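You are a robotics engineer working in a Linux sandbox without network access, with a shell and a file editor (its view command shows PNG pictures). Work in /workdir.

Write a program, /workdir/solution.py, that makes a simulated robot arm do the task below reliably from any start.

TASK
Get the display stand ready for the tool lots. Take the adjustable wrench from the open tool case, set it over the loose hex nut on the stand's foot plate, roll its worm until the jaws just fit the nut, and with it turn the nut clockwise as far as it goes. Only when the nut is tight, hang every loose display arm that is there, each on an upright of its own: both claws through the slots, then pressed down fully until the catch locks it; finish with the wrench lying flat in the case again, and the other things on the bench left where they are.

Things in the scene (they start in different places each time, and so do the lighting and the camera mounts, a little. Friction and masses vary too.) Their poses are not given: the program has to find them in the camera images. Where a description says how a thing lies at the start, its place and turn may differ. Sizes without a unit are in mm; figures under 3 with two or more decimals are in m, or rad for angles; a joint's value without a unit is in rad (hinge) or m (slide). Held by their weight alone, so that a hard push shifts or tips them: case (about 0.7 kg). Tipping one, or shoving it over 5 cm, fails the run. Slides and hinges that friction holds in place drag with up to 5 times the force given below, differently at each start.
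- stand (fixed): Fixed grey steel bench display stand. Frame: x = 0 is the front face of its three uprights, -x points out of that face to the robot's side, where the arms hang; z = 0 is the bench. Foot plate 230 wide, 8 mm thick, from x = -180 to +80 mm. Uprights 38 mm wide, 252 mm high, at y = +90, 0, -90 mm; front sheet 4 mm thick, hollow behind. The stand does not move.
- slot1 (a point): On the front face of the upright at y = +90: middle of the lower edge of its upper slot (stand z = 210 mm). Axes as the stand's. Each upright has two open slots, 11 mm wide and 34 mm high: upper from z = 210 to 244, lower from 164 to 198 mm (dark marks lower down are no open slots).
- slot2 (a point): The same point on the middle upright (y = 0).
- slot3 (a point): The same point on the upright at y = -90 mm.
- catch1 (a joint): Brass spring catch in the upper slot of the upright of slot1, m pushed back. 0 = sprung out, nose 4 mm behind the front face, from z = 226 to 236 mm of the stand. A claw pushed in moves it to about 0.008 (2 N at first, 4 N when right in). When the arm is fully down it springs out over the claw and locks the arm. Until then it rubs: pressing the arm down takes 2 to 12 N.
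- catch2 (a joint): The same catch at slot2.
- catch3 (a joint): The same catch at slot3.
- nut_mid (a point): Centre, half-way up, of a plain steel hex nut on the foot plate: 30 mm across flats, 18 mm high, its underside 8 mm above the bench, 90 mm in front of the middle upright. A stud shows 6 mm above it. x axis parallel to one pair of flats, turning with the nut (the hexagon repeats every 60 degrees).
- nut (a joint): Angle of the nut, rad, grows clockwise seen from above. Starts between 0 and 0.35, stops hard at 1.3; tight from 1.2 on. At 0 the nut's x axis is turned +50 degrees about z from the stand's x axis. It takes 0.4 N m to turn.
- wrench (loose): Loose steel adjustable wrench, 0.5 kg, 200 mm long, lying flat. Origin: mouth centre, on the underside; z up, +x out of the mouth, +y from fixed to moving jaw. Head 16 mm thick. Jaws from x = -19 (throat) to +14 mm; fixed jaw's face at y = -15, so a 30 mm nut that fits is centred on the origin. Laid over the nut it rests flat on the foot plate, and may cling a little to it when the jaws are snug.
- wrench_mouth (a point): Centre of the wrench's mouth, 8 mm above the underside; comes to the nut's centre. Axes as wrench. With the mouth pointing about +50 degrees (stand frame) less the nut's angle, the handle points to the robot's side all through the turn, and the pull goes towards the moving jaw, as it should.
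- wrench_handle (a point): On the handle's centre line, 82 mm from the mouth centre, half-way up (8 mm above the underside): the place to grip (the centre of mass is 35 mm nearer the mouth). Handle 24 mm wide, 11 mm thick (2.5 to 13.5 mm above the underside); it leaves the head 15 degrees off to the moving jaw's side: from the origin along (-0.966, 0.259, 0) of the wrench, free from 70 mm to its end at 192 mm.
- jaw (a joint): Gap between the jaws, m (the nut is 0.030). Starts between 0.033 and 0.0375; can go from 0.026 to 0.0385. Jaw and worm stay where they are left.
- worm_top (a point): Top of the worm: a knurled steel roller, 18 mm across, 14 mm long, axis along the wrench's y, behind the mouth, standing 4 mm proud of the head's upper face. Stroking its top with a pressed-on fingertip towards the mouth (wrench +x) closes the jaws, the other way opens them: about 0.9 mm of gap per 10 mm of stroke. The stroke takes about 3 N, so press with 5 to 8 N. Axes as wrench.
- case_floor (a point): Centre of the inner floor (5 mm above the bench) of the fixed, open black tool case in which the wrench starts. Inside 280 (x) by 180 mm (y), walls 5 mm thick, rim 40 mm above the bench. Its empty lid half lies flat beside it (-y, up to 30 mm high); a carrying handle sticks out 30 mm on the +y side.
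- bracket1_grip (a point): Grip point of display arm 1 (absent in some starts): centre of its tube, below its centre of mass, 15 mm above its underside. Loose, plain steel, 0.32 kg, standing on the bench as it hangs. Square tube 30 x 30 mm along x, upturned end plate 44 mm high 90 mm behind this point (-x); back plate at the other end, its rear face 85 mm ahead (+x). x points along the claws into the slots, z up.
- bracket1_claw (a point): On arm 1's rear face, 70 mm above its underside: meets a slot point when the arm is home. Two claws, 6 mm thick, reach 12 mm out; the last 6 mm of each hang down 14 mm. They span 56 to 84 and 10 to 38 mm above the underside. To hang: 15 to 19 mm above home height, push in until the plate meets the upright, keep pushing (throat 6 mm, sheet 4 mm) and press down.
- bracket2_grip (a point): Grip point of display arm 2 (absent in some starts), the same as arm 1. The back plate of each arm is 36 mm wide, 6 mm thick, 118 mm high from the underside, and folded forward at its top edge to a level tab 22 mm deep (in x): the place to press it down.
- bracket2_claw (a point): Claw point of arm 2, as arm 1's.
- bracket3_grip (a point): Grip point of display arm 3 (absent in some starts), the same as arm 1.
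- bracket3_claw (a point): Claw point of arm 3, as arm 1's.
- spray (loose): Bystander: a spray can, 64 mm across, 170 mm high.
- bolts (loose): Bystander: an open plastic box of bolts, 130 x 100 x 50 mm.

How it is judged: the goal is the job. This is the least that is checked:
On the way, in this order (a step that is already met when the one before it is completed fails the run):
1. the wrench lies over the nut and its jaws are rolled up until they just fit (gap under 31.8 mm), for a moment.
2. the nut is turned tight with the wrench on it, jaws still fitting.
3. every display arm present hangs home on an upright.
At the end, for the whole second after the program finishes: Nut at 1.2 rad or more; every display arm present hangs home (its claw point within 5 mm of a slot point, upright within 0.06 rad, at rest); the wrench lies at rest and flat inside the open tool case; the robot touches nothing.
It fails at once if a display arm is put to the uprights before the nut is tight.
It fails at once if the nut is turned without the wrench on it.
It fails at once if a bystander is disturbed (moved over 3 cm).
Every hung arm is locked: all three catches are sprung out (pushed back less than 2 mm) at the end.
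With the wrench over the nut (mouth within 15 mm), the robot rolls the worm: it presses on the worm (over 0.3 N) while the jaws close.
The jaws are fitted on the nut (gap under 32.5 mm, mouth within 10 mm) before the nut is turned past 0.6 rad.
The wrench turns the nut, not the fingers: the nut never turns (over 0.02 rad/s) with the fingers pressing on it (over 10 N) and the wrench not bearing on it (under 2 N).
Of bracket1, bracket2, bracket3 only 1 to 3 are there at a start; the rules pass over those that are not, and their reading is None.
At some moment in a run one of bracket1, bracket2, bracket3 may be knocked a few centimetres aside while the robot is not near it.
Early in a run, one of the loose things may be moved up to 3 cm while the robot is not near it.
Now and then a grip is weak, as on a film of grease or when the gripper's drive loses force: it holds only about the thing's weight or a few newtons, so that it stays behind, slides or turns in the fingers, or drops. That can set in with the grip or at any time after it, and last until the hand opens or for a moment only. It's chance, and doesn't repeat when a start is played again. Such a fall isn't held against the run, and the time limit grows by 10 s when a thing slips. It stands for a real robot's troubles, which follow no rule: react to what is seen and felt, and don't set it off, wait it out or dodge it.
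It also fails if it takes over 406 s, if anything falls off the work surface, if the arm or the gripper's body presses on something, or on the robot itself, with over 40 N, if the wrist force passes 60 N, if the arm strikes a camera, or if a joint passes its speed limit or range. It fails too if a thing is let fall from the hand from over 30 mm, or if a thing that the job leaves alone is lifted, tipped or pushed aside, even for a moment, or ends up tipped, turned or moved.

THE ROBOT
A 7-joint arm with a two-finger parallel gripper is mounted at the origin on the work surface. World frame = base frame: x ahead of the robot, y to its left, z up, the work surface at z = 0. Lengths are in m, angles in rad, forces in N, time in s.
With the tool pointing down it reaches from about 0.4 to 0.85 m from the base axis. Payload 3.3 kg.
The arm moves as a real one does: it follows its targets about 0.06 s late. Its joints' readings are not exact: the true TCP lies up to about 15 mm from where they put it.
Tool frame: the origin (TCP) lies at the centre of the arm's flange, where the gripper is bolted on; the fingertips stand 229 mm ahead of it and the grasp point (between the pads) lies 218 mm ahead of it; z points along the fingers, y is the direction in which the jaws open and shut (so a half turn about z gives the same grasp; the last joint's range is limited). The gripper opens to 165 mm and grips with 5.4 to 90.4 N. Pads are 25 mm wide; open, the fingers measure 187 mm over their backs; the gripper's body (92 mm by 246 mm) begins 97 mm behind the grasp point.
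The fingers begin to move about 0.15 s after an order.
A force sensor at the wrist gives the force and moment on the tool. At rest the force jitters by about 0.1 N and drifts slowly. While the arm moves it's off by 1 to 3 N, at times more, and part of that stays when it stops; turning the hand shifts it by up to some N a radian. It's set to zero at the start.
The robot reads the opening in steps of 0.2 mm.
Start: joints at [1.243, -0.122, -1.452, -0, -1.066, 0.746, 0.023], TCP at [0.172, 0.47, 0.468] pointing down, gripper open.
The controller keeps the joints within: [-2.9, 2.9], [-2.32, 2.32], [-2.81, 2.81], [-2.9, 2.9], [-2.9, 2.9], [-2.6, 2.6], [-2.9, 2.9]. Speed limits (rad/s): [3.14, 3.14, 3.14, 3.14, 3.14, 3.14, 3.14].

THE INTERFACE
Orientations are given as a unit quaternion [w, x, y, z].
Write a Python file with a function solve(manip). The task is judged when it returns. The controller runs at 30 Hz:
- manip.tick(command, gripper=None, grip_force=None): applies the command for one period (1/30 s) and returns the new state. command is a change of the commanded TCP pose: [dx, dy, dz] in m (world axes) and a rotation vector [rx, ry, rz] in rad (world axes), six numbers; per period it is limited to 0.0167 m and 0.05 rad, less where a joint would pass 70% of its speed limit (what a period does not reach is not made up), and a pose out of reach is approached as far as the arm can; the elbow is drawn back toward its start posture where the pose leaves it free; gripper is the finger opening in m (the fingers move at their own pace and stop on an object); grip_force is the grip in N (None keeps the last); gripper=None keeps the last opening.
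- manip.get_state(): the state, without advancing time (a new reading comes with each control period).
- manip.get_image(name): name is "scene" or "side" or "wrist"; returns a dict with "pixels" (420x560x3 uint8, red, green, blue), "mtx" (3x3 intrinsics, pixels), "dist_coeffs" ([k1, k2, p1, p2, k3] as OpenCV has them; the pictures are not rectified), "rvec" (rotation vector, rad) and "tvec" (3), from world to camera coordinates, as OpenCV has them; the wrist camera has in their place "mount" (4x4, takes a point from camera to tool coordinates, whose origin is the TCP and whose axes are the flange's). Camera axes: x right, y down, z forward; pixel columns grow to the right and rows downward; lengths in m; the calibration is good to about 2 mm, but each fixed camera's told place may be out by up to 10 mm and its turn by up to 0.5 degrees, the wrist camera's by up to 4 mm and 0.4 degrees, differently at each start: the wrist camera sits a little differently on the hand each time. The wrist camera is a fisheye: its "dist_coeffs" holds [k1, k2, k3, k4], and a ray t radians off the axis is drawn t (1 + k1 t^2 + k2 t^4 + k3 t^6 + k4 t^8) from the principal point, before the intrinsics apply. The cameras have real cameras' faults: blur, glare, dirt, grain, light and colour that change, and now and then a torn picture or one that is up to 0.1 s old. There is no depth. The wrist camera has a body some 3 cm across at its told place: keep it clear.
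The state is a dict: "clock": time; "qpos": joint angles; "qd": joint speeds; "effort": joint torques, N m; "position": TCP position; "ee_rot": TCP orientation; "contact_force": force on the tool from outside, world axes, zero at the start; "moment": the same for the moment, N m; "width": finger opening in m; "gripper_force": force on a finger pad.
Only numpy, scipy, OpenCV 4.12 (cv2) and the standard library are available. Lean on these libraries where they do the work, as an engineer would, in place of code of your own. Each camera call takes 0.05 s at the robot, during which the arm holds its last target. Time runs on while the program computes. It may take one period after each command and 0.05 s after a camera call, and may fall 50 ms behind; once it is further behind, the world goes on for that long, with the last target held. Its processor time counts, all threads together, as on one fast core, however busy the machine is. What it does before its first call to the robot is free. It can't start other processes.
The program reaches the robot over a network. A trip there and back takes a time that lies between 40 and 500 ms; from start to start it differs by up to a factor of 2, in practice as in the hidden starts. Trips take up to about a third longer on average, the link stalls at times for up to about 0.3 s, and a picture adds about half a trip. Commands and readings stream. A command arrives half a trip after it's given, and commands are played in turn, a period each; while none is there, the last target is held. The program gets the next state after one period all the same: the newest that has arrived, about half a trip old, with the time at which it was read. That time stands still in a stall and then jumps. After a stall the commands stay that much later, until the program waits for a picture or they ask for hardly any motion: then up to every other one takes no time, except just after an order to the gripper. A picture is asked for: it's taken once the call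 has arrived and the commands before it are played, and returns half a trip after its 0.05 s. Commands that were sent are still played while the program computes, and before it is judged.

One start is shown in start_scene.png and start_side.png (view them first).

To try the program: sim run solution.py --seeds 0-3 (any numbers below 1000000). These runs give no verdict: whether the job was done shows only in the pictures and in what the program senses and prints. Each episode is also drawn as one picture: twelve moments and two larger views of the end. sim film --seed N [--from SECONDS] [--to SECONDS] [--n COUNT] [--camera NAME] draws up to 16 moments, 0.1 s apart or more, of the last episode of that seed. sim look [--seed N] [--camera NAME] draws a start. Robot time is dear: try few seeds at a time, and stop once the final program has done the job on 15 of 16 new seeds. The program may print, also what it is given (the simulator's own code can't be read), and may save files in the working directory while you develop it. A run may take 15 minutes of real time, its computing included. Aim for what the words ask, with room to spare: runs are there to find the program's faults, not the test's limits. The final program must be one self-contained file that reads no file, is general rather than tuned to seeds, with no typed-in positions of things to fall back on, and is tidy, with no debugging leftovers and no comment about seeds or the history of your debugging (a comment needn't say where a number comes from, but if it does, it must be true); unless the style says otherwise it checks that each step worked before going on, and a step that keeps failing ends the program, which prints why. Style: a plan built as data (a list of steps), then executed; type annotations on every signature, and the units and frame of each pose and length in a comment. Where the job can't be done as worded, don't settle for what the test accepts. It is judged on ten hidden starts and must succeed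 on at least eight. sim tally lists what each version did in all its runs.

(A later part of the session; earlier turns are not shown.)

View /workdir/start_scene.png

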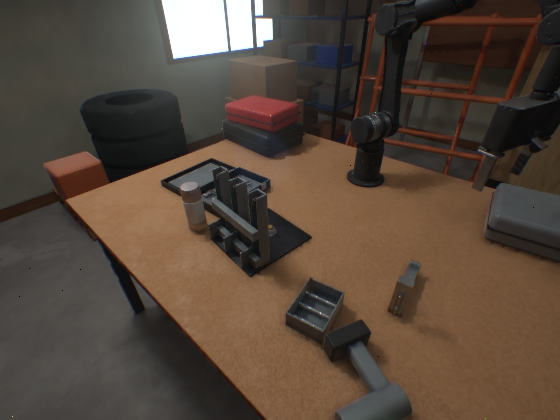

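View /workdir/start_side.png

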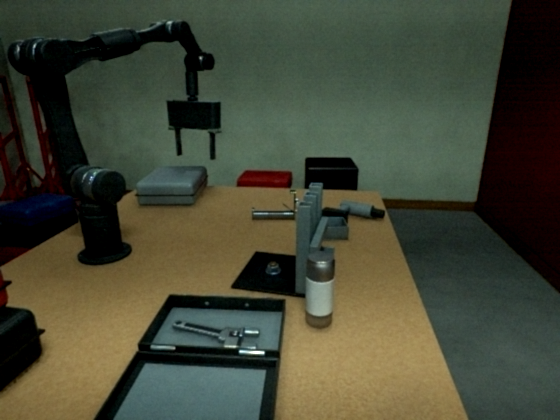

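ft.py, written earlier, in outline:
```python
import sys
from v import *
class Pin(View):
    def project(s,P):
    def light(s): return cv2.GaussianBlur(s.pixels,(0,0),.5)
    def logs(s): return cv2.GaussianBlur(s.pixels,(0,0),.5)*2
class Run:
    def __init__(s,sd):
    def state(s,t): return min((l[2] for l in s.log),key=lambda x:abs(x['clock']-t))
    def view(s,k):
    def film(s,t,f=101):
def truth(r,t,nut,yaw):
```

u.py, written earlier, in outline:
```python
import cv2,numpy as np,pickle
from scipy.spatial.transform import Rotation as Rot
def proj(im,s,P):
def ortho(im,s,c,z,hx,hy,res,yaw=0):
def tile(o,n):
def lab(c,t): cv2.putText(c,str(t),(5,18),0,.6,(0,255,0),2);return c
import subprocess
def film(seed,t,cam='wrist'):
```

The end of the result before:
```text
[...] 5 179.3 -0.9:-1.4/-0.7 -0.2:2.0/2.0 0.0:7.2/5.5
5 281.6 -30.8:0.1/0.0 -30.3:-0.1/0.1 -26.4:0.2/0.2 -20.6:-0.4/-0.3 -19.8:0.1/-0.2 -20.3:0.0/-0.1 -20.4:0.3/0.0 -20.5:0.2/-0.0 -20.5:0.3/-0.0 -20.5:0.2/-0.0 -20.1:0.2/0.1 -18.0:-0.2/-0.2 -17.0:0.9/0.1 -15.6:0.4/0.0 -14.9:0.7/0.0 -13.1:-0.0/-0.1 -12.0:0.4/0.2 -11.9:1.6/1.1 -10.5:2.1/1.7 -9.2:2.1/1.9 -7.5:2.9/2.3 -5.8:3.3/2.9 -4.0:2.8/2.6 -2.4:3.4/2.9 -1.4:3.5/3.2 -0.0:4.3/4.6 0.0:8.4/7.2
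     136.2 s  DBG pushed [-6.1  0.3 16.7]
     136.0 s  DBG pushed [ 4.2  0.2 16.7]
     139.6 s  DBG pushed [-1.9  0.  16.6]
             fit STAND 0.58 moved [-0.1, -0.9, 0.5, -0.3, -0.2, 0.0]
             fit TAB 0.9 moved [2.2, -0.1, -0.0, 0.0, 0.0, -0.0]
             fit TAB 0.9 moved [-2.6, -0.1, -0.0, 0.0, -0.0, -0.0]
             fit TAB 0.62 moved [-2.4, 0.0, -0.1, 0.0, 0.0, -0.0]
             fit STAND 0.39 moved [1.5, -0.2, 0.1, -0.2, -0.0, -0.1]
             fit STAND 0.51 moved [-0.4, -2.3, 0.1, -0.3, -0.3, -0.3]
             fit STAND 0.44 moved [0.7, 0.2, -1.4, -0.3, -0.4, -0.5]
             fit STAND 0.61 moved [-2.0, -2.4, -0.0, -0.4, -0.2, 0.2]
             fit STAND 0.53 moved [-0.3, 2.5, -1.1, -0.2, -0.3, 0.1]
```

```bash
cd /workdir && cat v.py | head -30; cat > t1.py <<'E'
from ft import *
r=Run(5);o=[]
for k,im in enumerate(r.ims):
    v,st=r.view(k);tip=apply(tool(st),(0,0,.229))
    print(k,round(st['clock'],1),(tip*1e3).round(0),round(st['width']*1e3))
    if st['clock']>127 and abs(tip[2]-.148)<.01 and tip[1]>.15 and tip[0]<.46:
        c=np.array([tip[0]+.13,tip[1],.008])
        f=search([v],ARM,c,(.045,.045),np.arange(-40,41,2)*DEG,.003,3)
        for s in f:
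            g=fit([v],ARM,s.frame,np.r_[.003,.003,.0005,.002,.002,.035],(3,2.5,2));print('   ',round(s.support,2),desc(s.frame),round(g.support,2))
        a=(v.pixels[...,::-1]*255).astype('u1').copy();a=cv2.resize(a,None,fx=2,fy=2)
        for s,col in zip(f,[(0,255,0),(0,0,255)]):
            for p in v.project(apply(s.frame,ARM.points))*2: cv2.circle(a,tuple(p.astype(int)),1,col,-1)
        o.append(a[150:600,330:780])
cv2.imwrite('m.png',tile(o,3))
E
python3 t1.py
```

View /workdir/m.png

```text
from u import *
import time
for f in ('a_geom','b_models','c_vision'): exec(open(f'src/{f}.py').read().replace('from __future__ import annotations',''))
def tool(s):
    T=np.eye(4);T[:3,:3]=Rot.from_quat(s['ee_rot'],scalar_first=True).as_matrix();T[:3,3]=s['position'];return T
def mk_old(im,s,mount=None,free=False):
    clear=np.ones((420,560),'f')
    if 'mount' in im:
        cam=tool(s)@(im['mount'] if mount is None else mount)
        if not free:
            cv2.fillPoly(clear,[np.array([(0,260),(150,225),(205,225),(228,208),(240,208),(240,232),(258,232),(258,180),(320,180),(320,232),(330,232),(330,208),(342,208),(365,225),(410,225),(560,260),(560,420),(0,420)])],0)
    else:
        cam=inverse(twist(np.r_[im['tvec'],im['rvec']]))
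    return View(im['pixels'].astype('f')/255,im['mtx'],im['dist_coeffs'],'mount' in im,cam,clear)
def draw(v,items,box=(130,20,430,260),k=3):
    c=cv2.resize((v.pixels[box[1]:box[3],box[0]:box[2],::-1]*255).astype('u1'),None,fx=k,fy=k,interpolation=cv2.INTER_CUBIC)
    for model,fr in items:
        vis=unhidden(model,apply(inverse(fr),v.camera[:3,3]),model.solids)
        for uv in v.project(apply(fr,model.points[vis])): cv2.circle(c,tuple(np.clip(((uv-box[:2]+.5)*k-.5)*16,-1e6,1e6).astype(int)),12,(0,0,255),-1,cv2.LINE_AA,4)
    return c
def desc(T): return np.r_[T[:3,3]*1e3,Rot.from_matrix(T[:3,:3]).as_euler('xyz',degrees=True)].round(1)
SEEDS=(2,5,6,9,14,16)
def load(sd): return {(t if n=='wrist' else n):(im,s) for t,n,im,s in pickle.load(open(f'd/s{sd}.pkl','rb'))[0]}

s0=dict(ee_rot=[1,0,0,0],position=np.zeros(3))
def views(sd):
    D=load(sd);ks=('A','B','C') if sd!=1 else ('br_hi','st_hi','case_hi')
    M=calibrate_mount([mk(D[k][0],s0,free=True) for k in ks]);V={}
    for k,(im,s) in D.items():
        V[k]=mk(im,s,M)
0 2.2 [351. 328. 281.] 165
1 4.4 [350.  -0. 282.] 165
2 6.5 [ 350. -301.  281.] 165
3 9.1 [457.  15. 186.] 60
4 16.4 [ 319. -309.  124.] 56
5 18.0 [ 401. -268.   77.] 56
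6 27.8 [479. -52.  21.] 24
7 81.9 [467.  93.  65.] 0
8 97.5 [425. 103. 126.] 56
9 99.7 [531. 139.  76.] 56
10 119.2 [ 316. -309.  124.] 56
11 120.8 [ 399. -292.   75.] 56
12 124.4 [330. 169. 261.] 56
13 125.9 [330. 300. 260.] 56
14 127.5 [330. 430. 260.] 56
15 130.3 [435. 226. 147.] 52
    0.59 [561.6 214.4   8.    0.    0.   -2. ] 0.55
    0.45 [606.6 211.4   8.    0.    0.   -4. ] 0.32
    0.27 [576.6 262.4   8.    0.    0.  -40. ] 0.21
16 140.8 [559. -80. 175.] 30
17 156.8 [414. 315. 147.] 52
    0.71 [544.4 306.2   8.    0.    0.   -6. ] 0.54
    0.66 [580.4 303.2   8.    0.    0.   -2. ] 0.41
    0.32 [556.4 339.2   8.    0.    0.  -36. ] 0.22
18 167.2 [564.  10. 175.] 30
19 193.4 [331. 171. 261.] 50
20 195.1 [329. 299. 259.] 50
21 196.7 [330. 430. 260.] 50
22 199.1 [418. 311. 147.] 52
    0.7 [545.1 301.7   8.    0.    0.   -2. ] 0.58
    0.65 [581.1 301.7   8.    0.    0.   -2. ] 0.42
    0.31 [557.1 340.7   8.    0.    0.  -36. ] 0.21
23 209.7 [564.  10. 175.] 30
24 236.4 [330. 170. 261.] 50
25 238.0 [329. 300. 259.] 50
26 239.6 [330. 430. 260.] 50
27 242.1 [418. 310. 147.] 52
    0.69 [545.4 301.5   8.    0.    0.   -2. ] 0.58
    0.66 [581.4 298.5   8.    0.    0.    0. ] 0.44
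    0.32 [557.4 340.5   8.    0.    0.  -36. ] 0.22
28 252.3 [564.  10. 175.] 30
29 268.3 [418. 382. 147.] 52
    0.77 [547.7 382.5   8.    0.    0.    0. ] 0.67
    0.48 [583.7 385.5   8.    0.    0.    4. ] 0.35
    0.35 [571.7 337.5   8.    0.    0.    0. ] 0.25
30 278.7 [569.  99. 175.] 30
```

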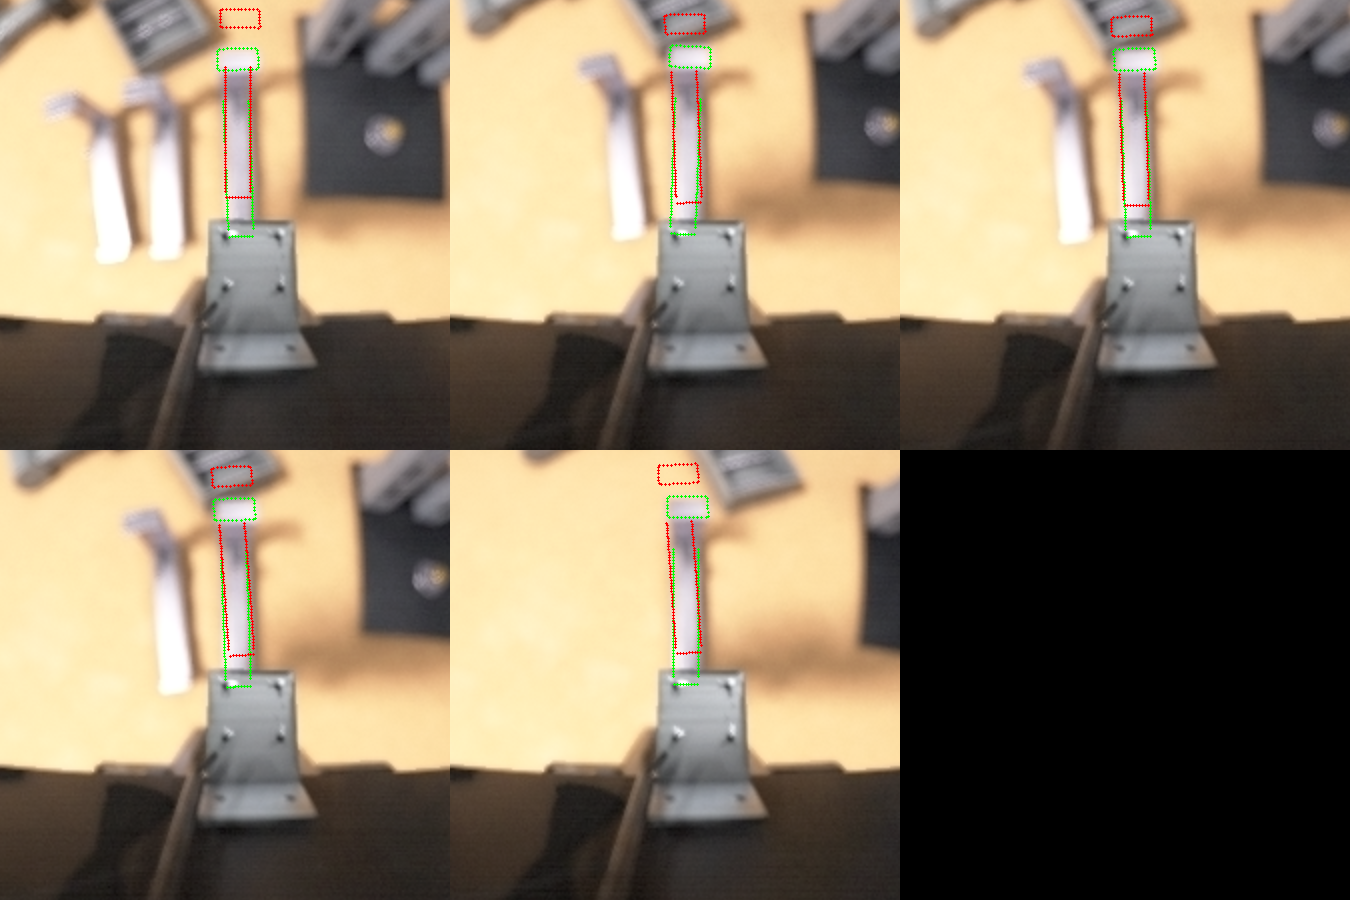

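```bash
cd /workdir && cat > mo.py <<'E'
import sys
from u import *
sd=sys.argv[1]
ims,log=pickle.load(open(f'd/r{sd}.pkl','rb'));a,b=map(float,sys.argv[2:4]);k=int(sys.argv[4])
for c,kw,s in [l for l in log if a<=l[2]['clock']<=b][::k]:
    R=Rot.from_quat(s['ee_rot'],scalar_first=True).as_matrix();tip=s['position']+R[:,2]*.229;H=R@np.diag([-1,1,-1])
    print(f"{s['clock']:.2f}",(tip*1e3).round(0),'yaw',round(np.degrees(np.arctan2(H[1,0],H[0,0]))),'F',(H.T@s['contact_force']).round(1),'M',(H.T@s['moment']).round(2),round(s['width']*1e3,1),round(s['gripper_force']))
E
python3 mo.py 5 19 28 5; echo; python3 mo.py 5 101 116 5; echo;  python3 mo.py 5 131 141 6
```

```text
19.02 [ 447. -297.   66.] yaw -31 F [0.7 0.  0.6] M [-0.08 -0.07  0.01] 55.9 0
19.16 [ 445. -295.   46.] yaw -30 F [ 0.2 -0.6 -0.7] M [-0.04 -0.04  0.01] 55.9 0
19.35 [ 444. -294.   31.] yaw -30 F [ 0.7  0.4 -1.2] M [-0.03 -0.04  0.03] 55.9 0
19.51 [ 445. -295.   31.] yaw -30 F [ 1.1 -0.2 -0.1] M [-0.05 -0.09  0.02] 55.9 0
19.68 [ 445. -295.   31.] yaw -30 F [1.  0.2 0.1] M [-0.04 -0.07  0.04] 55.9 0
19.85 [ 445. -295.   31.] yaw -30 F [1.1 0.1 0.2] M [-0.03 -0.07  0.05] 55.9 0
19.98 [ 446. -295.   30.] yaw -30 F [ 1.2 -0.2  0.8] M [-0.05 -0.08  0.03] 55.9 0
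20.16 [ 445. -295.   27.] yaw -30 F [ 0.6 -0.1  0.1] M [-0.04 -0.05  0.03] 55.9 0
20.35 [ 445. -295.   24.] yaw -30 F [ 0.9 -0.4  0.1] M [-0.06 -0.05  0.02] 55.9 0
20.50 [ 445. -295.   21.] yaw -30 F [1.  0.4 0.3] M [-0.03 -0.05  0.02] 55.9 0
20.68 [ 445. -295.   17.] yaw -30 F [ 0.6 -0.5 -0.3] M [-0.06 -0.04  0.02] 55.9 0
20.84 [ 445. -295.   16.] yaw -30 F [ 0.8 -0.2  0.1] M [-0.07 -0.06  0.01] 55.9 0
21.02 [ 445. -295.   14.] yaw -30 F [ 0.6 -0.4  0.9] M [-0.06 -0.06  0.02] 55.9 0
21.18 [ 445. -295.   13.] yaw -30 F [ 1.3 -0.2  0.8] M [-0.07 -0.08  0.03] 55.9 0
21.35 [ 445. -295.   12.] yaw -30 F [0.7 0.3 3.1] M [-0.1  -0.04  0.03] 55.9 1
21.52 [ 445. -295.   12.] yaw -30 F [0.5 0.2 9. ] M [-0.29  0.06  0.01] 55.9 4
21.67 [ 445. -295.   12.] yaw -30 F [-0.7  0.4 13.5] M [-0.42  0.32 -0.02] 55.9 7
21.85 [ 445. -295.   12.] yaw -30 F [-0.7  0.4 13.4] M [-0.4   0.31 -0.02] 55.9 7
22.01 [ 445. -295.   12.] yaw -30 F [ 0.7  0.1 11.3] M [-0.39 -0.01  0.03] 55.9 5
22.16 [ 445. -295.   12.] yaw -30 F [ 0.9  0.2 10.7] M [-0.37 -0.07  0.02] 55.9 5
22.35 [ 445. -295.   12.] yaw -30 F [0.9 0.2 8.1] M [-0.31 -0.06  0.02] 55.9 4
22.51 [ 445. -295.   12.] yaw -30 F [ 0.7 -2.1  7. ] M [-0.75 -0.03  0.01] 54.9 3
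22.68 [ 444. -296.   12.] yaw -31 F [ 0.1 -1.6  6. ] M [-0.61 -0.03 -0.01] 23.6 86
22.85 [ 444. -296.   12.] yaw -31 F [ 0.4 -1.4  6.3] M [-0.61 -0.02 -0.04] 23.6 86
23.02 [ 444. -296.   12.] yaw -31 F [ 0.5 -1.4  6.2] M [-0.61 -0.03 -0.04] 23.6 86
23.19 [ 444. -296.   12.] yaw -31 F [ 2.  -1.9 -2.5] M [-0.59 -0.45 -0.03] 23.6 83
23.36 [ 441. -292.   18.] yaw -30 F [ 1.2 -0.6 -6.6] M [-0.03  0.09  0.01] 23.6 83
23.52 [ 444. -293.   42.] yaw -30 F [-0.8  0.7 -4.2] M [-0.04  0.09  0.01] 23.6 83
23.67 [ 446. -294.   64.] yaw -30 F [-0.6 -0.9 -5.6] M [-0.07  0.09  0.01] 23.6 83
23.82 [ 446. -294.   73.] yaw -30 F [ 1.2 -0.5 -4.3] M [-0.08  0.06  0.02] 23.6 83
24.02 [ 447. -289.   74.] yaw -29 F [ 0.5 -2.  -3.9] M [-0.11  0.06 -0.01] 23.6 83
24.18 [ 448. -277.   73.] yaw -27 F [ 0.7 -0.9 -4.5] M [-0.08  0.12  0.  ] 23.6 83
24.36 [ 450. -259.   73.] yaw -23 F [-0.2 -0.9 -5.5] M [-0.1   0.14 -0.01] 23.6 83
24.50 [ 453. -242.   73.] yaw -19 F [ 1.  -1.1 -6. ] M [-0.1   0.14  0.  ] 23.6 83
24.69 [ 456. -214.   73.] yaw -13 F [ 0.6  1.  -5.8] M [-0.06  0.17 -0.01] 23.6 83
24.85 [ 460. -190.   73.] yaw -8 F [ 0.8 -1.8 -4.8] M [-0.08  0.15 -0.01] 23.6 83
25.01 [ 463. -165.   73.] yaw -2 F [ 0.4  0.  -4.6] M [-0.06  0.15  0.01] 23.6 83
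25.19 [ 467. -136.   73.] yaw 4 F [ 2.2 -2.1 -5.3] M [-0.05  0.18 -0.  ] 23.6 83
25.34 [ 471. -113.   73.] yaw 9 F [ 1.1 -0.4 -4.1] M [-0.05  0.16  0.01] 23.6 83
25.52 [474. -91.  73.] yaw 13 F [ 0.6  0.6 -5.1] M [-0.04  0.19 -0.01] 23.6 83
25.67 [476. -75.  73.] yaw 17 F [ 2.2 -0.3 -4.7] M [-0.02  0.15  0.01] 23.6 83
25.85 [478. -60.  72.] yaw 20 F [ 1.2  0.5 -4.9] M [-0.    0.17 -0.  ] 23.6 83
25.97 [478. -55.  72.] yaw 21 F [ 0.3 -0.3 -4.8] M [-0.    0.13  0.01] 23.6 83
26.18 [478. -52.  72.] yaw 22 F [ 0.2 -0.4 -4.1] M [-0.07  0.2  -0.01] 23.6 83
26.35 [479. -52.  68.] yaw 22 F [ 0.8 -0.1 -4.6] M [-0.08  0.14 -0.  ] 23.6 83
26.49 [479. -52.  61.] yaw 22 F [ 1.1  0.1 -5.5] M [-0.06  0.19 -0.  ] 23.6 83
26.67 [479. -52.  50.] yaw 22 F [ 0.9  0.2 -4. ] M [-0.08  0.19 -0.01] 23.6 83
26.84 [479. -52.  41.] yaw 22 F [ 0.3 -0.2 -4.5] M [-0.04  0.19 -0.  ] 23.6 83
27.00 [479. -52.  32.] yaw 22 F [ 0.7 -0.3 -5.2] M [-0.06  0.19 -0.01] 23.6 83
27.18 [479. -52.  24.] yaw 22 F [ 0.3 -0.2 -4.5] M [-0.06  0.19 -0.01] 23.6 83
27.77 [479. -52.  21.] yaw 22 F [-0.1 -0.4 -4.8] M [-0.08  0.19 -0.01] 23.6 83
27.92 [479. -52.  21.] yaw 22 F [ 0.1 -0.4 -4.9] M [-0.07  0.2  -0.01] 23.6 83

101.00 [551.  93.  56.] yaw -65 F [ 1.  -0.  -1.4] M [-0.03 -0.04  0.01] 55.9 0
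101.15 [552.  94.  56.] yaw -65 F [ 0.6 -0.1 -0.1] M [ 0.01 -0.03  0.01] 55.9 0
101.29 [552.  94.  56.] yaw -65 F [ 0.7  0.2 -0.3] M [ 0.03 -0.04  0.03] 55.9 0
101.49 [552.  94.  56.] yaw -65 F [ 0.8  0.2 -0.5] M [ 0.01 -0.06  0.02] 55.9 0
101.65 [552.  94.  55.] yaw -65 F [0.7 0.1 0.4] M [-0.02 -0.05  0.02] 55.9 0
101.81 [552.  94.  52.] yaw -65 F [ 0.1 -0.2  0. ] M [-0.03 -0.05  0.01] 55.9 0
101.97 [551.  94.  48.] yaw -65 F [ 0.5 -0.1 -0.6] M [ 0.03 -0.05  0.02] 55.9 0
102.17 [552.  94.  46.] yaw -65 F [ 1.2  0.3 -0.2] M [ 0.02 -0.06  0.02] 55.9 0
102.33 [551.  94.  42.] yaw -65 F [ 0.1  0.1 -0.1] M [ 0.01 -0.05  0.03] 55.9 0
102.50 [551.  94.  39.] yaw -65 F [0.3 0.1 0.3] M [-0.01 -0.02  0.04] 55.9 0
102.67 [552.  94.  36.] yaw -65 F [ 0.1 -0.1 -0. ] M [ 0.01 -0.06  0.02] 55.9 0
102.83 [551.  94.  33.] yaw -65 F [ 0.7 -0.1  0.1] M [ 0.01 -0.06  0.03] 55.9 0
102.97 [552.  94.  30.] yaw -65 F [0.5 0.5 0.2] M [ 0.   -0.05  0.02] 55.9 0
103.15 [551.  94.  26.] yaw -65 F [ 0.5  0.4 -0.1] M [-0.02 -0.06  0.01] 55.9 0
103.32 [552.  94.  23.] yaw -65 F [0.5 0.4 0.2] M [ 0.04 -0.04  0.01] 55.9 0
103.47 [552.  94.  20.] yaw -65 F [ 0.5  0.3 -0.2] M [ 0.03 -0.04  0.03] 55.9 0
103.67 [551.  94.  18.] yaw -65 F [ 0.2  0.1 -0.1] M [ 0.01 -0.03  0.01] 55.9 0
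103.83 [552.  94.  17.] yaw -65 F [ 0.1 -0.5 -0.2] M [-0.01 -0.03  0.01] 55.9 0
103.98 [552.  94.  16.] yaw -65 F [ 0.7  0.  -0.2] M [ 0.   -0.04  0.01] 55.9 0
104.13 [552.  94.  15.] yaw -65 F [ 0.4 -1.2  5.8] M [ 0.   -0.04  0.01] 55.9 3
104.33 [552.  94.  15.] yaw -65 F [-0.2 -2.6 12.2] M [-0.19  0.09  0.02] 55.9 6
104.49 [552.  94.  15.] yaw -65 F [-0.3 -2.9 13.1] M [-0.23  0.13  0.02] 55.9 7
104.66 [551.  94.  15.] yaw -65 F [ 0.  -2.2 12.5] M [-0.06  0.06  0.01] 55.9 6
104.83 [551.  94.  15.] yaw -65 F [ 0.1 -1.6 12.2] M [0.04 0.03 0.02] 55.9 6
104.98 [551.  94.  15.] yaw -65 F [ 0.1 -1.   8.3] M [ 0.07 -0.01  0.01] 55.9 4
105.12 [552.  94.  15.] yaw -65 F [ 0.1 -1.   8.1] M [0.07 0.   0.02] 55.9 4
105.31 [552.  95.  15.] yaw -65 F [1.  2.2 2.7] M [ 0.55 -0.13  0.02] 35.6 1
105.49 [552.  96.  15.] yaw -65 F [-1.3  3.   1.9] M [0.8  0.42 0.13] 23.5 85
105.67 [551.  95.  15.] yaw -65 F [-0.   2.3 -1.4] M [0.72 0.11 0.19] 23.5 85
105.83 [550.  94.  15.] yaw -65 F [-1.1  2.3 -2. ] M [0.68 0.34 0.26] 23.5 85
105.99 [550.  94.  15.] yaw -65 F [-1.5  2.4 -3.5] M [0.84 0.18 0.25] 23.6 64
106.13 [551.  93.  16.] yaw -65 F [-0.2  2.4 -2.2] M [0.66 0.1  0.24] 23.8 30
106.33 [551.  93.  16.] yaw -65 F [ 0.1  1.9 -1.7] M [0.54 0.07 0.22] 23.8 30
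106.45 [551.  93.  17.] yaw -65 F [ 0.6  2.5 -2.2] M [ 0.63 -0.02  0.22] 23.8 30
106.66 [551.  93.  21.] yaw -65 F [ 0.4  3.3 -6.4] M [0.75 0.24 0.27] 23.3 85
106.82 [551.  93.  25.] yaw -65 F [ 0.1  3.5 -7. ] M [0.81 0.57 0.32] 23.3 85
106.99 [551.  93.  29.] yaw -65 F [-0.   3.  -7.5] M [0.68 0.5  0.27] 23.3 85
107.13 [551.  93.  33.] yaw -65 F [ 0.1  2.1 -6.4] M [0.57 0.44 0.21] 23.3 85
107.33 [551.  93.  38.] yaw -65 F [ 0.4  1.7 -5.7] M [0.37 0.33 0.14] 23.3 85
107.49 [550.  92.  42.] yaw -66 F [ 0.4  0.1 -4.4] M [0.01 0.15 0.03] 23.3 85
107.66 [550.  93.  42.] yaw -65 F [ 0.5  0.3 -4.6] M [0.09 0.15 0.01] 23.3 85
107.83 [550.  93.  42.] yaw -65 F [ 0.3  0.2 -5.3] M [0.08 0.19 0.02] 23.3 85
108.00 [550.  93.  42.] yaw -65 F [ 0.4 -0.1 -5.2] M [0.06 0.18 0.02] 23.3 85
108.13 [551.  93.  47.] yaw -65 F [-0.8  0.  -6.5] M [0.1  0.23 0.02] 23.3 85
108.33 [552.  94.  69.] yaw -65 F [ 0.9 -0.  -3.7] M [0.05 0.15 0.03] 23.3 85
108.48 [552.  94.  73.] yaw -65 F [ 0.8 -0.1 -6. ] M [0.02 0.19 0.02] 23.3 85
108.60 [552.  92.  74.] yaw -65 F [ 0.6  0.8 -5. ] M [0.18 0.15 0.  ] 23.3 85
108.83 [548.  82.  73.] yaw -64 F [ 0.6 -0.2 -4.8] M [-0.    0.15  0.04] 23.3 85
109.00 [547.  81.  72.] yaw -64 F [ 0.2 -1.2 -5.1] M [0.01 0.19 0.  ] 23.3 85
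109.12 [546.  75.  72.] yaw -63 F [ 0.8 -0.3 -5.1] M [0.1  0.23 0.04] 23.3 85
109.32 [541.  57.  72.] yaw -62 F [-0.4 -0.2 -4.4] M [0.06 0.17 0.01] 23.3 85
109.49 [536.  39.  72.] yaw -60 F [ 1.1 -0.8 -5.6] M [0.03 0.2  0.01] 23.3 85
109.66 [531.  20.  72.] yaw -58 F [ 0.6 -0.3 -5.3] M [0.06 0.2  0.  ] 23.3 85
109.83 [525.  -2.  72.] yaw -56 F [-0.1  0.5 -4.8] M [0.04 0.18 0.02] 23.3 85
109.98 [520. -23.  72.] yaw -55 F [ 2.   2.3 -5.1] M [ 0.03  0.16 -0.  ] 23.3 85
110.16 [512. -48.  72.] yaw -52 F [ 2.1  1.3 -5.8] M [0.04 0.15 0.02] 23.3 85
110.33 [504. -73.  72.] yaw -50 F [-1.   0.  -6.2] M [-0.    0.21  0.01] 23.3 85
110.48 [498. -97.  72.] yaw -48 F [ 1.2  0.3 -3.2] M [0.02 0.16 0.01] 23.3 85
110.62 [ 492. -119.   72.] yaw -46 F [ 0.9 -1.3 -5.1] M [0.   0.14 0.03] 23.3 85
110.83 [ 483. -151.   72.] yaw -43 F [-0.  -0.5 -4.3] M [0.01 0.12 0.04] 23.3 85
110.94 [ 477. -167.   72.] yaw -41 F [ 0.1 -0.8 -4.3] M [0.   0.11 0.04] 23.3 85
111.13 [ 468. -195.   71.] yaw -39 F [-0.3 -0.9 -5.9] M [-0.    0.17  0.02] 23.3 85
111.32 [ 461. -221.   71.] yaw -37 F [ 0.8 -0.8 -5.4] M [-0.09  0.1   0.02] 23.3 85
111.45 [ 457. -238.   71.] yaw -35 F [ 0.7 -1.2 -4.5] M [-0.04  0.11  0.02] 23.3 85
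111.65 [ 450. -261.   71.] yaw -33 F [ 0.  -0.6 -4.6] M [-0.04  0.14  0.03] 23.3 85
111.83 [ 445. -278.   71.] yaw -32 F [-0.   0.4 -5.6] M [-0.05  0.16  0.01] 23.3 85
111.97 [ 443. -291.   71.] yaw -30 F [-0.4  0.7 -5.2] M [-0.1   0.19 -0.01] 23.3 85
112.16 [ 442. -304.   72.] yaw -29 F [ 1.1 -1.2 -4.6] M [-0.08  0.14  0.01] 23.3 85
112.31 [ 441. -311.   72.] yaw -28 F [ 1.2 -1.4 -5.1] M [-0.1   0.16  0.01] 23.3 85
112.49 [ 440. -315.   72.] yaw -28 F [ 0.4 -0.4 -5.1] M [-0.09  0.16  0.02] 23.3 85
112.66 [ 440. -315.   72.] yaw -28 F [ 0.7  0.1 -4.8] M [-0.05  0.15  0.02] 23.3 85
112.81 [ 441. -315.   72.] yaw -28 F [ 0.4 -0.2 -4.6] M [-0.03  0.19  0.02] 23.3 85
112.97 [ 442. -316.   69.] yaw -28 F [ 1.3  0.5 -3.5] M [-0.07  0.09  0.  ] 23.3 85
113.16 [ 441. -315.   59.] yaw -28 F [ 0.7 -0.  -6.2] M [-0.04  0.21  0.01] 23.3 85
113.32 [ 441. -315.   49.] yaw -28 F [ 0.1 -0.4 -4.6] M [-0.06  0.23 -0.01] 23.3 85
113.49 [ 441. -315.   40.] yaw -28 F [ 1.  -0.2 -5.7] M [-0.04  0.16  0.03] 23.3 85
113.66 [ 440. -315.   34.] yaw -28 F [ 0.4 -0.7 -5. ] M [-0.05  0.17  0.01] 23.3 85
113.81 [ 441. -315.   33.] yaw -28 F [ 0.6 -0.6 -4.3] M [-0.07  0.18  0.  ] 23.3 85
113.97 [ 441. -315.   33.] yaw -28 F [ 0.4 -0.5 -4.7] M [-0.08  0.17 -0.  ] 23.3 85
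114.17 [ 441. -315.   33.] yaw -28 F [ 0.2 -0.3 -4.8] M [-0.06  0.17  0.  ] 23.3 85
114.33 [ 441. -315.   32.] yaw -28 F [ 0.8 -0.2 -4.4] M [-0.07  0.13  0.02] 23.3 85
114.49 [ 441. -315.   29.] yaw -28 F [ 0.9 -0.4 -4.6] M [-0.05  0.18  0.02] 23.3 85
114.62 [ 441. -315.   26.] yaw -28 F [ 0.3 -0.  -5.4] M [-0.08  0.19 -0.02] 23.3 85
114.81 [ 441. -315.   23.] yaw -28 F [ 0.2 -0.3 -4.8] M [-0.06  0.18 -0.01] 23.3 85
114.99 [ 441. -315.   19.] yaw -28 F [ 0.3 -0.4 -4.3] M [-0.05  0.18  0.02] 23.3 85
115.15 [ 440. -315.   17.] yaw -28 F [-2.   0.1  2.2] M [-0.23  0.46 -0.05] 23.3 85
115.33 [ 441. -315.   17.] yaw -28 F [-3.9  0.7  7.1] M [-0.28  0.74 -0.1 ] 23.3 85
115.49 [ 440. -315.   16.] yaw -28 F [-5.   0.7 10.5] M [-0.35  0.91 -0.13] 23.3 85
115.66 [ 440. -315.   16.] yaw -28 F [-6.5  1.2 15.4] M [-0.42  1.18 -0.14] 23.3 85
115.80 [ 440. -315.   16.] yaw -28 F [-7.3  1.2 18.9] M [-0.43  1.4  -0.12] 23.3 85
115.98 [ 440. -315.   16.] yaw -28 F [-7.2  1.1 17.3] M [-0.44  1.34 -0.14] 23.3 85

131.00 [493. 222. 146.] yaw -3 F [-1.2  4.7 -0.8] M [ 0.22  0.14 -0.  ] 52.0 0
131.21 [533. 215. 146.] yaw -2 F [-0.5 -1.5  0.3] M [-0.07  0.03 -0.01] 52.0 0
131.40 [553. 213. 146.] yaw -1 F [ 1.7 -0.4  0.9] M [-0.07 -0.15 -0.01] 52.0 0
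131.58 [554. 214. 135.] yaw -1 F [1.  1.3 1.8] M [-0.02 -0.03  0.  ] 52.0 0
131.79 [552. 213.  92.] yaw -1 F [ 1.7 -0.9 -0.3] M [-0.03 -0.    0.02] 52.0 0
131.99 [551. 213.  54.] yaw -1 F [-0.5 -0.8 -1.3] M [-0.01 -0.03  0.02] 52.0 0
132.19 [551. 213.  42.] yaw -1 F [ 0.4 -0.5  0.6] M [-0.03 -0.04  0.  ] 52.0 0
132.39 [551. 214.  42.] yaw -1 F [ 0.4  0.1 -0.1] M [-0.01  0.01  0.01] 52.0 0
132.61 [551. 214.  42.] yaw -1 F [ 0.7  0.1 -0.4] M [-0.01 -0.04  0.02] 52.0 0
132.81 [552. 214.  42.] yaw -1 F [ 0.3 -0.3 -0. ] M [-0.04 -0.03  0.  ] 52.0 0
132.99 [553. 214.  39.] yaw -1 F [ 0.4 -0.2  0.7] M [-0.05 -0.03  0.  ] 52.0 0
133.20 [552. 214.  36.] yaw -1 F [0.4 0.  0.2] M [-0.02 -0.02  0.01] 52.0 0
133.39 [552. 214.  32.] yaw -1 F [ 0.2  0.2 -0.8] M [-0.02 -0.02  0.  ] 52.0 0
133.60 [552. 214.  29.] yaw -1 F [-0.1  0.   0.4] M [-0.03 -0.03  0.01] 52.0 0
133.64 [552. 214.  28.] yaw -1 F [0.5 0.2 0.3] M [-0.02 -0.04 -0.01] 52.0 0
134.00 [551. 214.  23.] yaw -1 F [ 0.3 -0.3  0.1] M [-0.02 -0.02 -0.  ] 52.0 0
134.18 [552. 214.  22.] yaw -1 F [ 0.3 -0.4  1. ] M [-0.05 -0.04  0.  ] 52.0 0
134.38 [552. 214.  18.] yaw -1 F [ 0.2 -0.3  0.1] M [-0.02 -0.    0.02] 52.0 0
134.57 [552. 214.  15.] yaw -1 F [ 0.1 -0.1  0. ] M [-0.01 -0.05  0.01] 52.0 0
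134.81 [552. 214.  11.] yaw -1 F [ 0.3 -0.7  0.3] M [-0.05 -0.03  0.01] 52.0 0
135.01 [552. 214.  10.] yaw -1 F [-0.1 -0.4 -0.1] M [-0.03 -0.02 -0.  ] 52.0 0
135.19 [552. 214.   8.] yaw -1 F [ 0.8 -0.2 -0. ] M [-0.01  0.01  0.  ] 52.0 0
135.38 [552. 214.   7.] yaw -1 F [ 0.1 -0.1  3. ] M [0.01 0.02 0.  ] 52.0 2
135.59 [552. 214.   7.] yaw -1 F [-0.5 -0.3  8.7] M [0.01 0.15 0.01] 52.0 4
135.80 [552. 214.   7.] yaw -1 F [-1.4 -0.7 12.3] M [-0.06  0.38 -0.  ] 52.0 6
136.00 [552. 214.   7.] yaw -1 F [-0.3 -0.2 10.9] M [0.05 0.1  0.01] 52.0 5
136.20 [551. 213.   7.] yaw -1 F [ 1.7  0.4 -0.8] M [ 0.01 -0.08  0.  ] 52.0 0
136.38 [550. 213.  13.] yaw -1 F [-0.2 -0.2  0.8] M [-0.02  0.    0.01] 52.0 0
136.60 [552. 213.  17.] yaw -1 F [ 0.2 -0.1 -0. ] M [-0.03 -0.02  0.01] 50.0 0
136.81 [552. 214.  18.] yaw -2 F [ 0.7  0.  -1.5] M [-0.   -0.09  0.01] 29.7 85
136.99 [552. 214.  18.] yaw -2 F [ 0.7  0.  -2.3] M [ 0.02 -0.12  0.02] 29.7 85
137.19 [551. 213.  18.] yaw -1 F [ 0.8 -0.1 -3.2] M [-0.02 -0.11  0.  ] 29.7 85
137.36 [550. 213.  24.] yaw -1 F [ 1.2 -0.7 -4.5] M [-0.05 -0.01  0.  ] 29.7 85
137.55 [552. 213.  47.] yaw -1 F [-0.3  0.7 -2.9] M [-0.03  0.01  0.01] 29.7 85
137.81 [552. 213.  93.] yaw -1 F [-0.4  1.7 -4.3] M [-0.05  0.03 -0.  ] 29.7 85
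137.99 [552. 213. 129.] yaw -1 F [ 1.2 -0.7 -3.3] M [-0.05 -0.01 -0.01] 29.7 85
138.19 [552. 214. 160.] yaw -1 F [ 1.1 -0.1 -2.4] M [-0.03 -0.02  0.02] 29.7 85
138.38 [552. 214. 175.] yaw -1 F [ 0.8  0.1 -2.3] M [-0.01 -0.01 -0.  ] 29.7 85
138.60 [551. 207. 176.] yaw -2 F [ 0.8  1.4 -2.3] M [ 0.09 -0.01  0.01] 29.7 85
138.79 [551. 184. 176.] yaw -3 F [ 1.4 -0.9 -3.3] M [-0.04  0.    0.01] 29.7 85
138.97 [549. 178. 175.] yaw -3 F [-0.1 -0.2 -3.8] M [-0.02  0.03 -0.  ] 29.7 85
139.21 [551. 154. 175.] yaw -3 F [-1.  -0.3 -2.8] M [0.06 0.01 0.01] 29.7 85
139.40 [552. 116. 175.] yaw -3 F [ 1.7  0.6 -2.5] M [ 0.01 -0.02  0.01] 29.7 85
139.56 [554.  78. 175.] yaw -3 F [-0.2 -1.4 -3.8] M [-0.   -0.02  0.02] 29.7 85
139.78 [556.  24. 175.] yaw -3 F [-0.6 -0.2 -3.9] M [-0.05 -0.01  0.01] 29.7 85
140.00 [555. -30. 174.] yaw -3 F [ 1.6 -1.5 -4.7] M [-0.07 -0.02  0.01] 29.7 85
140.18 [556. -62. 174.] yaw -3 F [-0.6 -1.  -4.2] M [-0.15 -0.    0.01] 29.7 85
140.81 [559. -80. 175.] yaw -3 F [ 0.5 -0.1 -3.5] M [-0.04 -0.01  0.01] 29.7 85
```

```bash
cd /workdir && ls d; cat > wk.py <<'E'
import sys,glob
from u import *
for f in sys.argv[1:]:
    ims,log=pickle.load(open(f,'rb'));g=None;on=False
    for i,(c,kw,s) in enumerate(log):
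        if kw: g=kw;t0=s['clock']
        hold=g and g['gripper']==0 and g['grip_force']>80 and s['width']>.015 and s['clock']>t0+1.1
        w=hold and s['gripper_force']<70
        if w and not on: print(f,'weak from',round(s['clock'],2),'grip at',round(t0,2),end=' ');m=[]
        if w: m.append(s['gripper_force'])
        if on and not w: print('to',round(s['clock'],2),np.round(m[::3][:12]),round(s['width']*1e3,1))
        on=w
E
python3 wk.py d/r*.pkl
cat > t2.py <<'E'
from ft import *
r=Run(5);o=[]
for k in (4,10,11):
    v,st=r.view(k)
    o.append(draw(v,[]));o.append(draw(v,[(WRENCH,pose((.519,-.304,.012),-4*DEG)),(WRENCH,pose((.523,-.360,.012),-13*DEG))]))
cv2.imwrite('m.png',tile([o[0],o[2],o[3],o[4]],2))
E
python3 t2.py
```

View /workdir/m.png

```text
R.pkl
out2.txt
out5.txt
out6.txt
out9.txt
p0.pkl
p1.pkl
r2.pkl
r5.pkl
r6.pkl
r9.pkl
s1.pkl
s14.pkl
s16.pkl
s2.pkl
s5.pkl
s6.pkl
s9.pkl
d/r5.pkl weak from 105.99 grip at 104.83 to 106.59 [64. 30. 30. 30. 30. 30.] 23.3
d/r5.pkl weak from 275.2 grip at 274.09 to 281.12 [64. 64. 64. 64. 64. 64. 64. 64. 64. 64. 64. 64.] 29.7
d/r9.pkl weak from 25.2 grip at 22.12 to 25.25 [53.] 23.5
d/r9.pkl weak from 236.24 grip at 229.25 to 236.32 [65.] 29.5
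```

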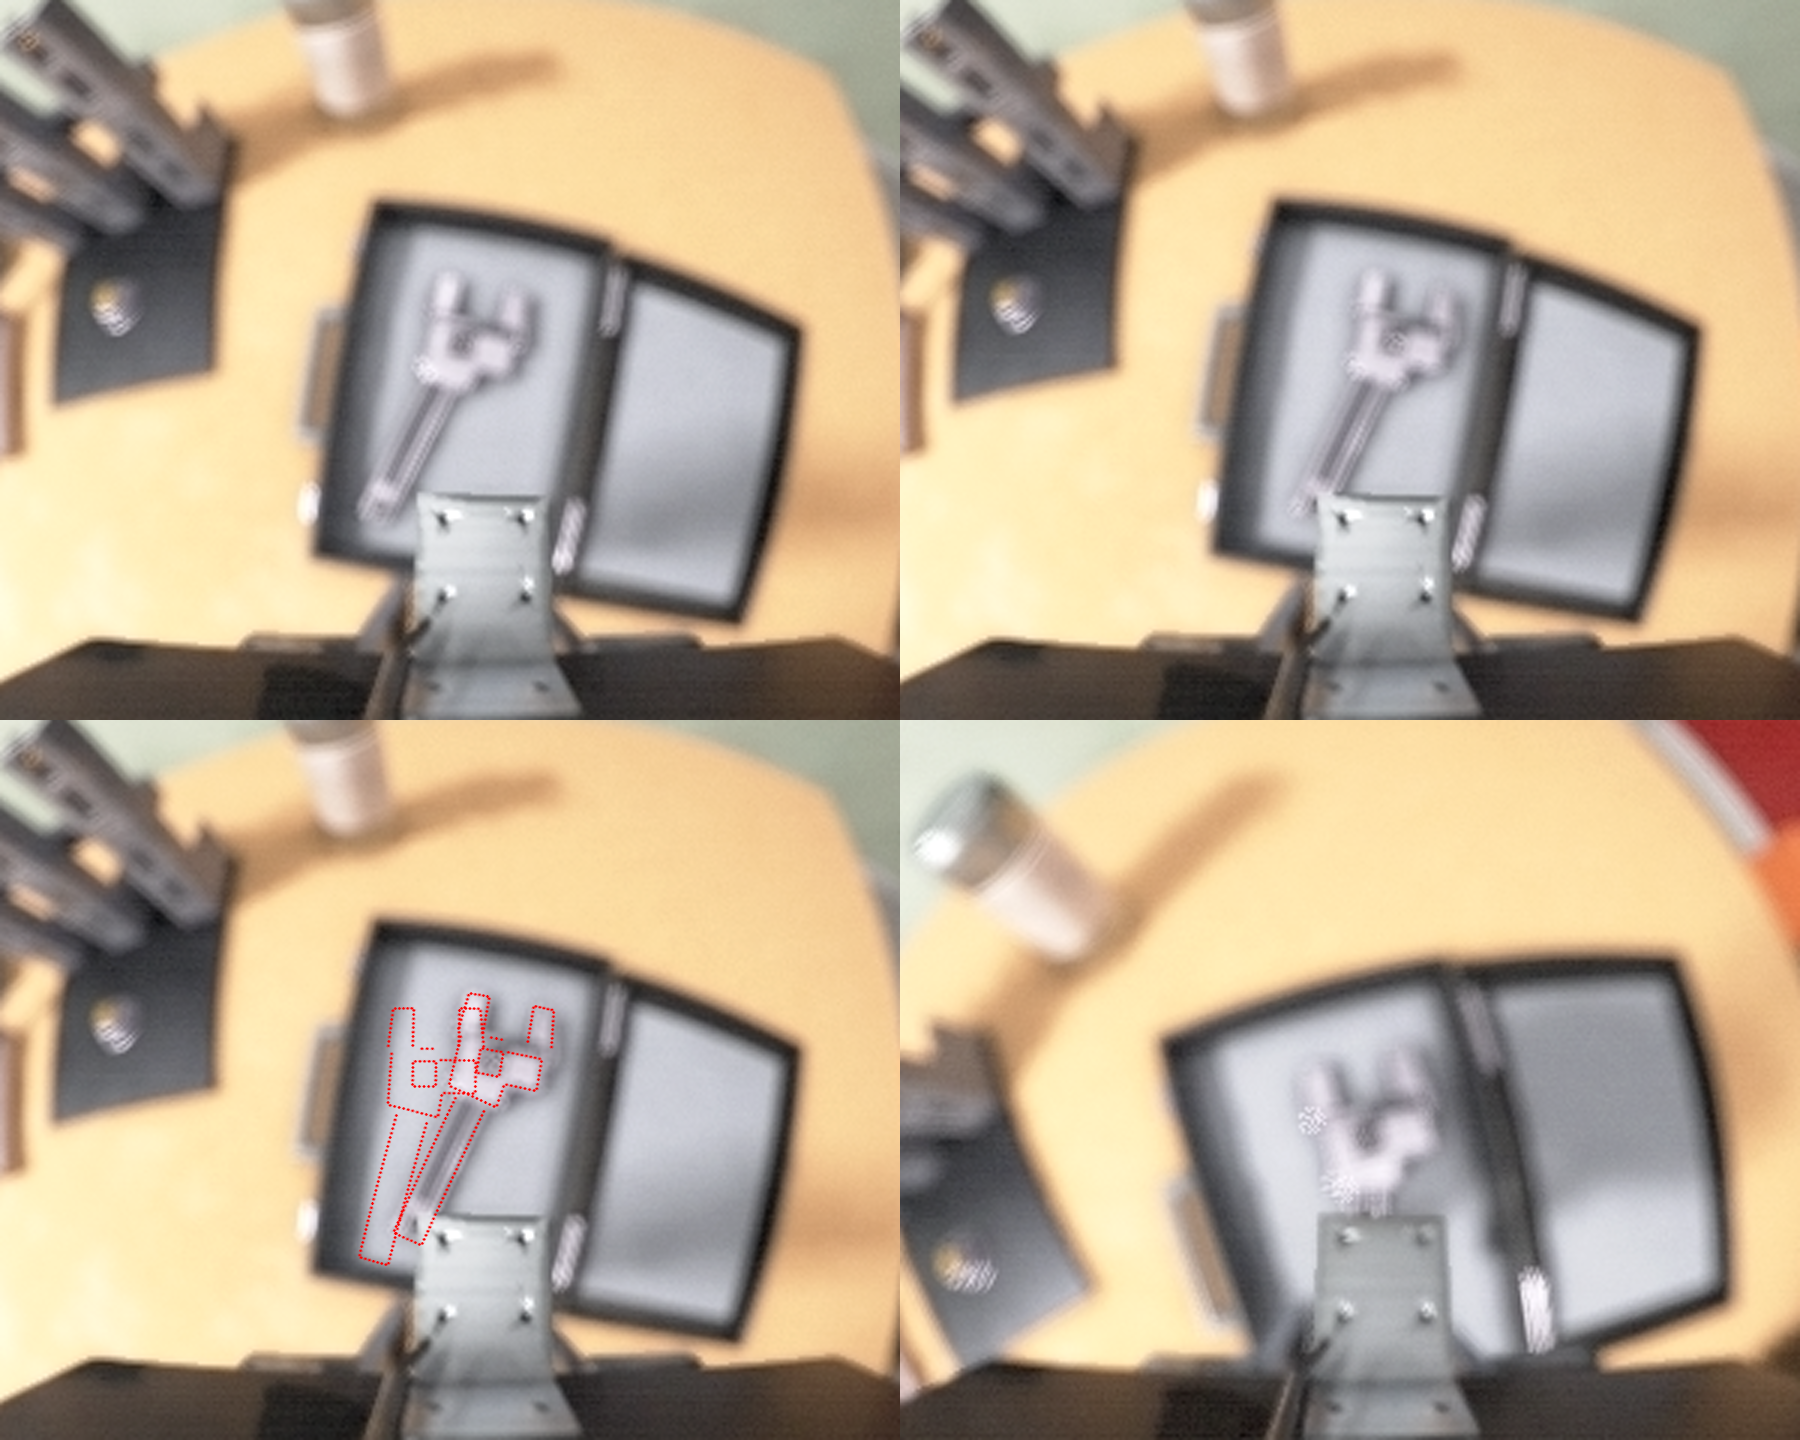

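```bash
cd /workdir && cat > t3.py <<'E'
from ft import *
ALL=np.arange(-180,180,4)*DEG
def sp(a,b): return (*(np.array(a)*MM),*(np.array(b)*DEG))
for sd in map(int,sys.argv[1:]):
  r=Run(sd)
  for k,im in enumerate(r.ims):
    v,st=r.view(k);tip=apply(tool(st),(0,0,.229))
    if not(.1<tip[2]<.135 and abs(st['width']-.056)<.002): continue
    z=tip[2]-.1112;c=np.array([tip[0]+.2,tip[1]-(.03 if tip[1]<-.1 else .08),z])
    if tip[1]<-.1:
        g=search([v],CASE,np.array([tip[0]+.13,tip[1],z-.005]),(.07,.07),np.arange(-24,25,2)*DEG,.004,1)[0].frame
        g=fit([v],CASE,g,sp((5,5,1),(.2,.2,2))).frame;v=without(v,g,CASE_WALLS)
    print(sd,k,round(st['clock']))
    for s in search([v],WRENCH,c,(.16,.16),ALL,.003,4):
        f=fit([v],WRENCH,s.frame,sp((2,2,.5),(.2,.2,1.5)),(3,2.5,2));print('   ',round(s.support,2),round(f.support,2),desc(s.frame)[[0,1,5]])
E
python3 t3.py 2 5 6 9
```

```text
2 4 16
    0.76 0.49 [ 544.4 -376.     8. ]
    0.37 0.23 [ 514.4 -331.    28. ]
    0.36 0.22 [ 580.4 -328.    12. ]
    0.36 0.23 [ 412.4 -379.  -176. ]
2 8 92
    0.69 0.45 [573.5  -9.8 -36. ]
    0.34 0.22 [486.5 146.2 124. ]
    0.32 0.22 [531.5  23.2 152. ]
    0.32 0.11 [ 717.5 -168.8  136. ]
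2 10 113
    0.72 0.47 [ 534.9 -378.1    4. ]
    0.39 0.18 [ 405.9 -372.1 -180. ]
    0.37 0.31 [ 570.9 -366.1   12. ]
    0.36 0.35 [ 573.9 -438.1  -16. ]
5 4 16
    0.52 0.5 [ 520.7 -337.   -16. ]
    0.39 0.26 [ 550.7 -313.    -8. ]
    0.38 0.35 [ 529.7 -313.   -12. ]
    0.35 0.33 [ 511.7 -283.     0. ]
5 8 97
    0.53 0.35 [594.3  10.1 -48. ]
    0.37 0.24 [ 777.3 -112.9  144. ]
    0.35 0.4 [729.3 -70.9 -28. ]
    0.35 0.23 [765.3  28.1 160. ]
5 10 119
    0.45 0.32 [ 515.  -307.1   -8. ]
    0.35 0.47 [ 521.  -358.1  -12. ]
    0.34 0.21 [ 566.  -313.1   -4. ]
    0.34 0.22 [ 617.  -187.1 -108. ]
6 4 16
    0.43 0.36 [ 606.1 -358.2    8. ]
    0.26 0.21 [ 507.1 -244.2  128. ]
    0.25 0.22 [ 603.1 -385.2  -28. ]
    0.24 0.29 [ 645.1 -184.2 -116. ]
6 8 91
    0.66 0.33 [611.9 -32.2 -36. ]
    0.42 0.34 [524.9 117.8 124. ]
    0.36 0.3 [ 779.9 -197.2  148. ]
    0.35 0.27 [467.9  90.8 164. ]
6 10 112
    0.39 0.39 [ 599.9 -346.3    4. ]
    0.32 0.21 [ 590.9 -295.3    0. ]
    0.28 0.22 [ 752.9 -304.3 -140. ]
    0.28 0.18 [ 752.9 -316.3 -136. ]
9 4 16
    0.61 0.54 [ 568.9 -419.     4. ]
    0.46 0.27 [ 553.9 -365.    12. ]
    0.37 0.21 [ 577.9 -362.    12. ]
    0.35 0.26 [ 466.9 -431.  -172. ]
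9 8 92
    0.7 0.38 [587.7 -48.  -28. ]
    0.37 0.23 [ 758.7 -120.   156. ]
    0.36 0.28 [ 686.7 -138.   176. ]
    0.33 0.29 [731.7 -99.  -16. ]
9 10 115
    0.65 0.61 [ 569.4 -414.2    4. ]
    0.39 0.19 [ 401.4 -375.2 -156. ]
    0.39 0.26 [ 554.4 -363.2   12. ]
    0.36 0.23 [ 602.4 -360.2   12. ]
```

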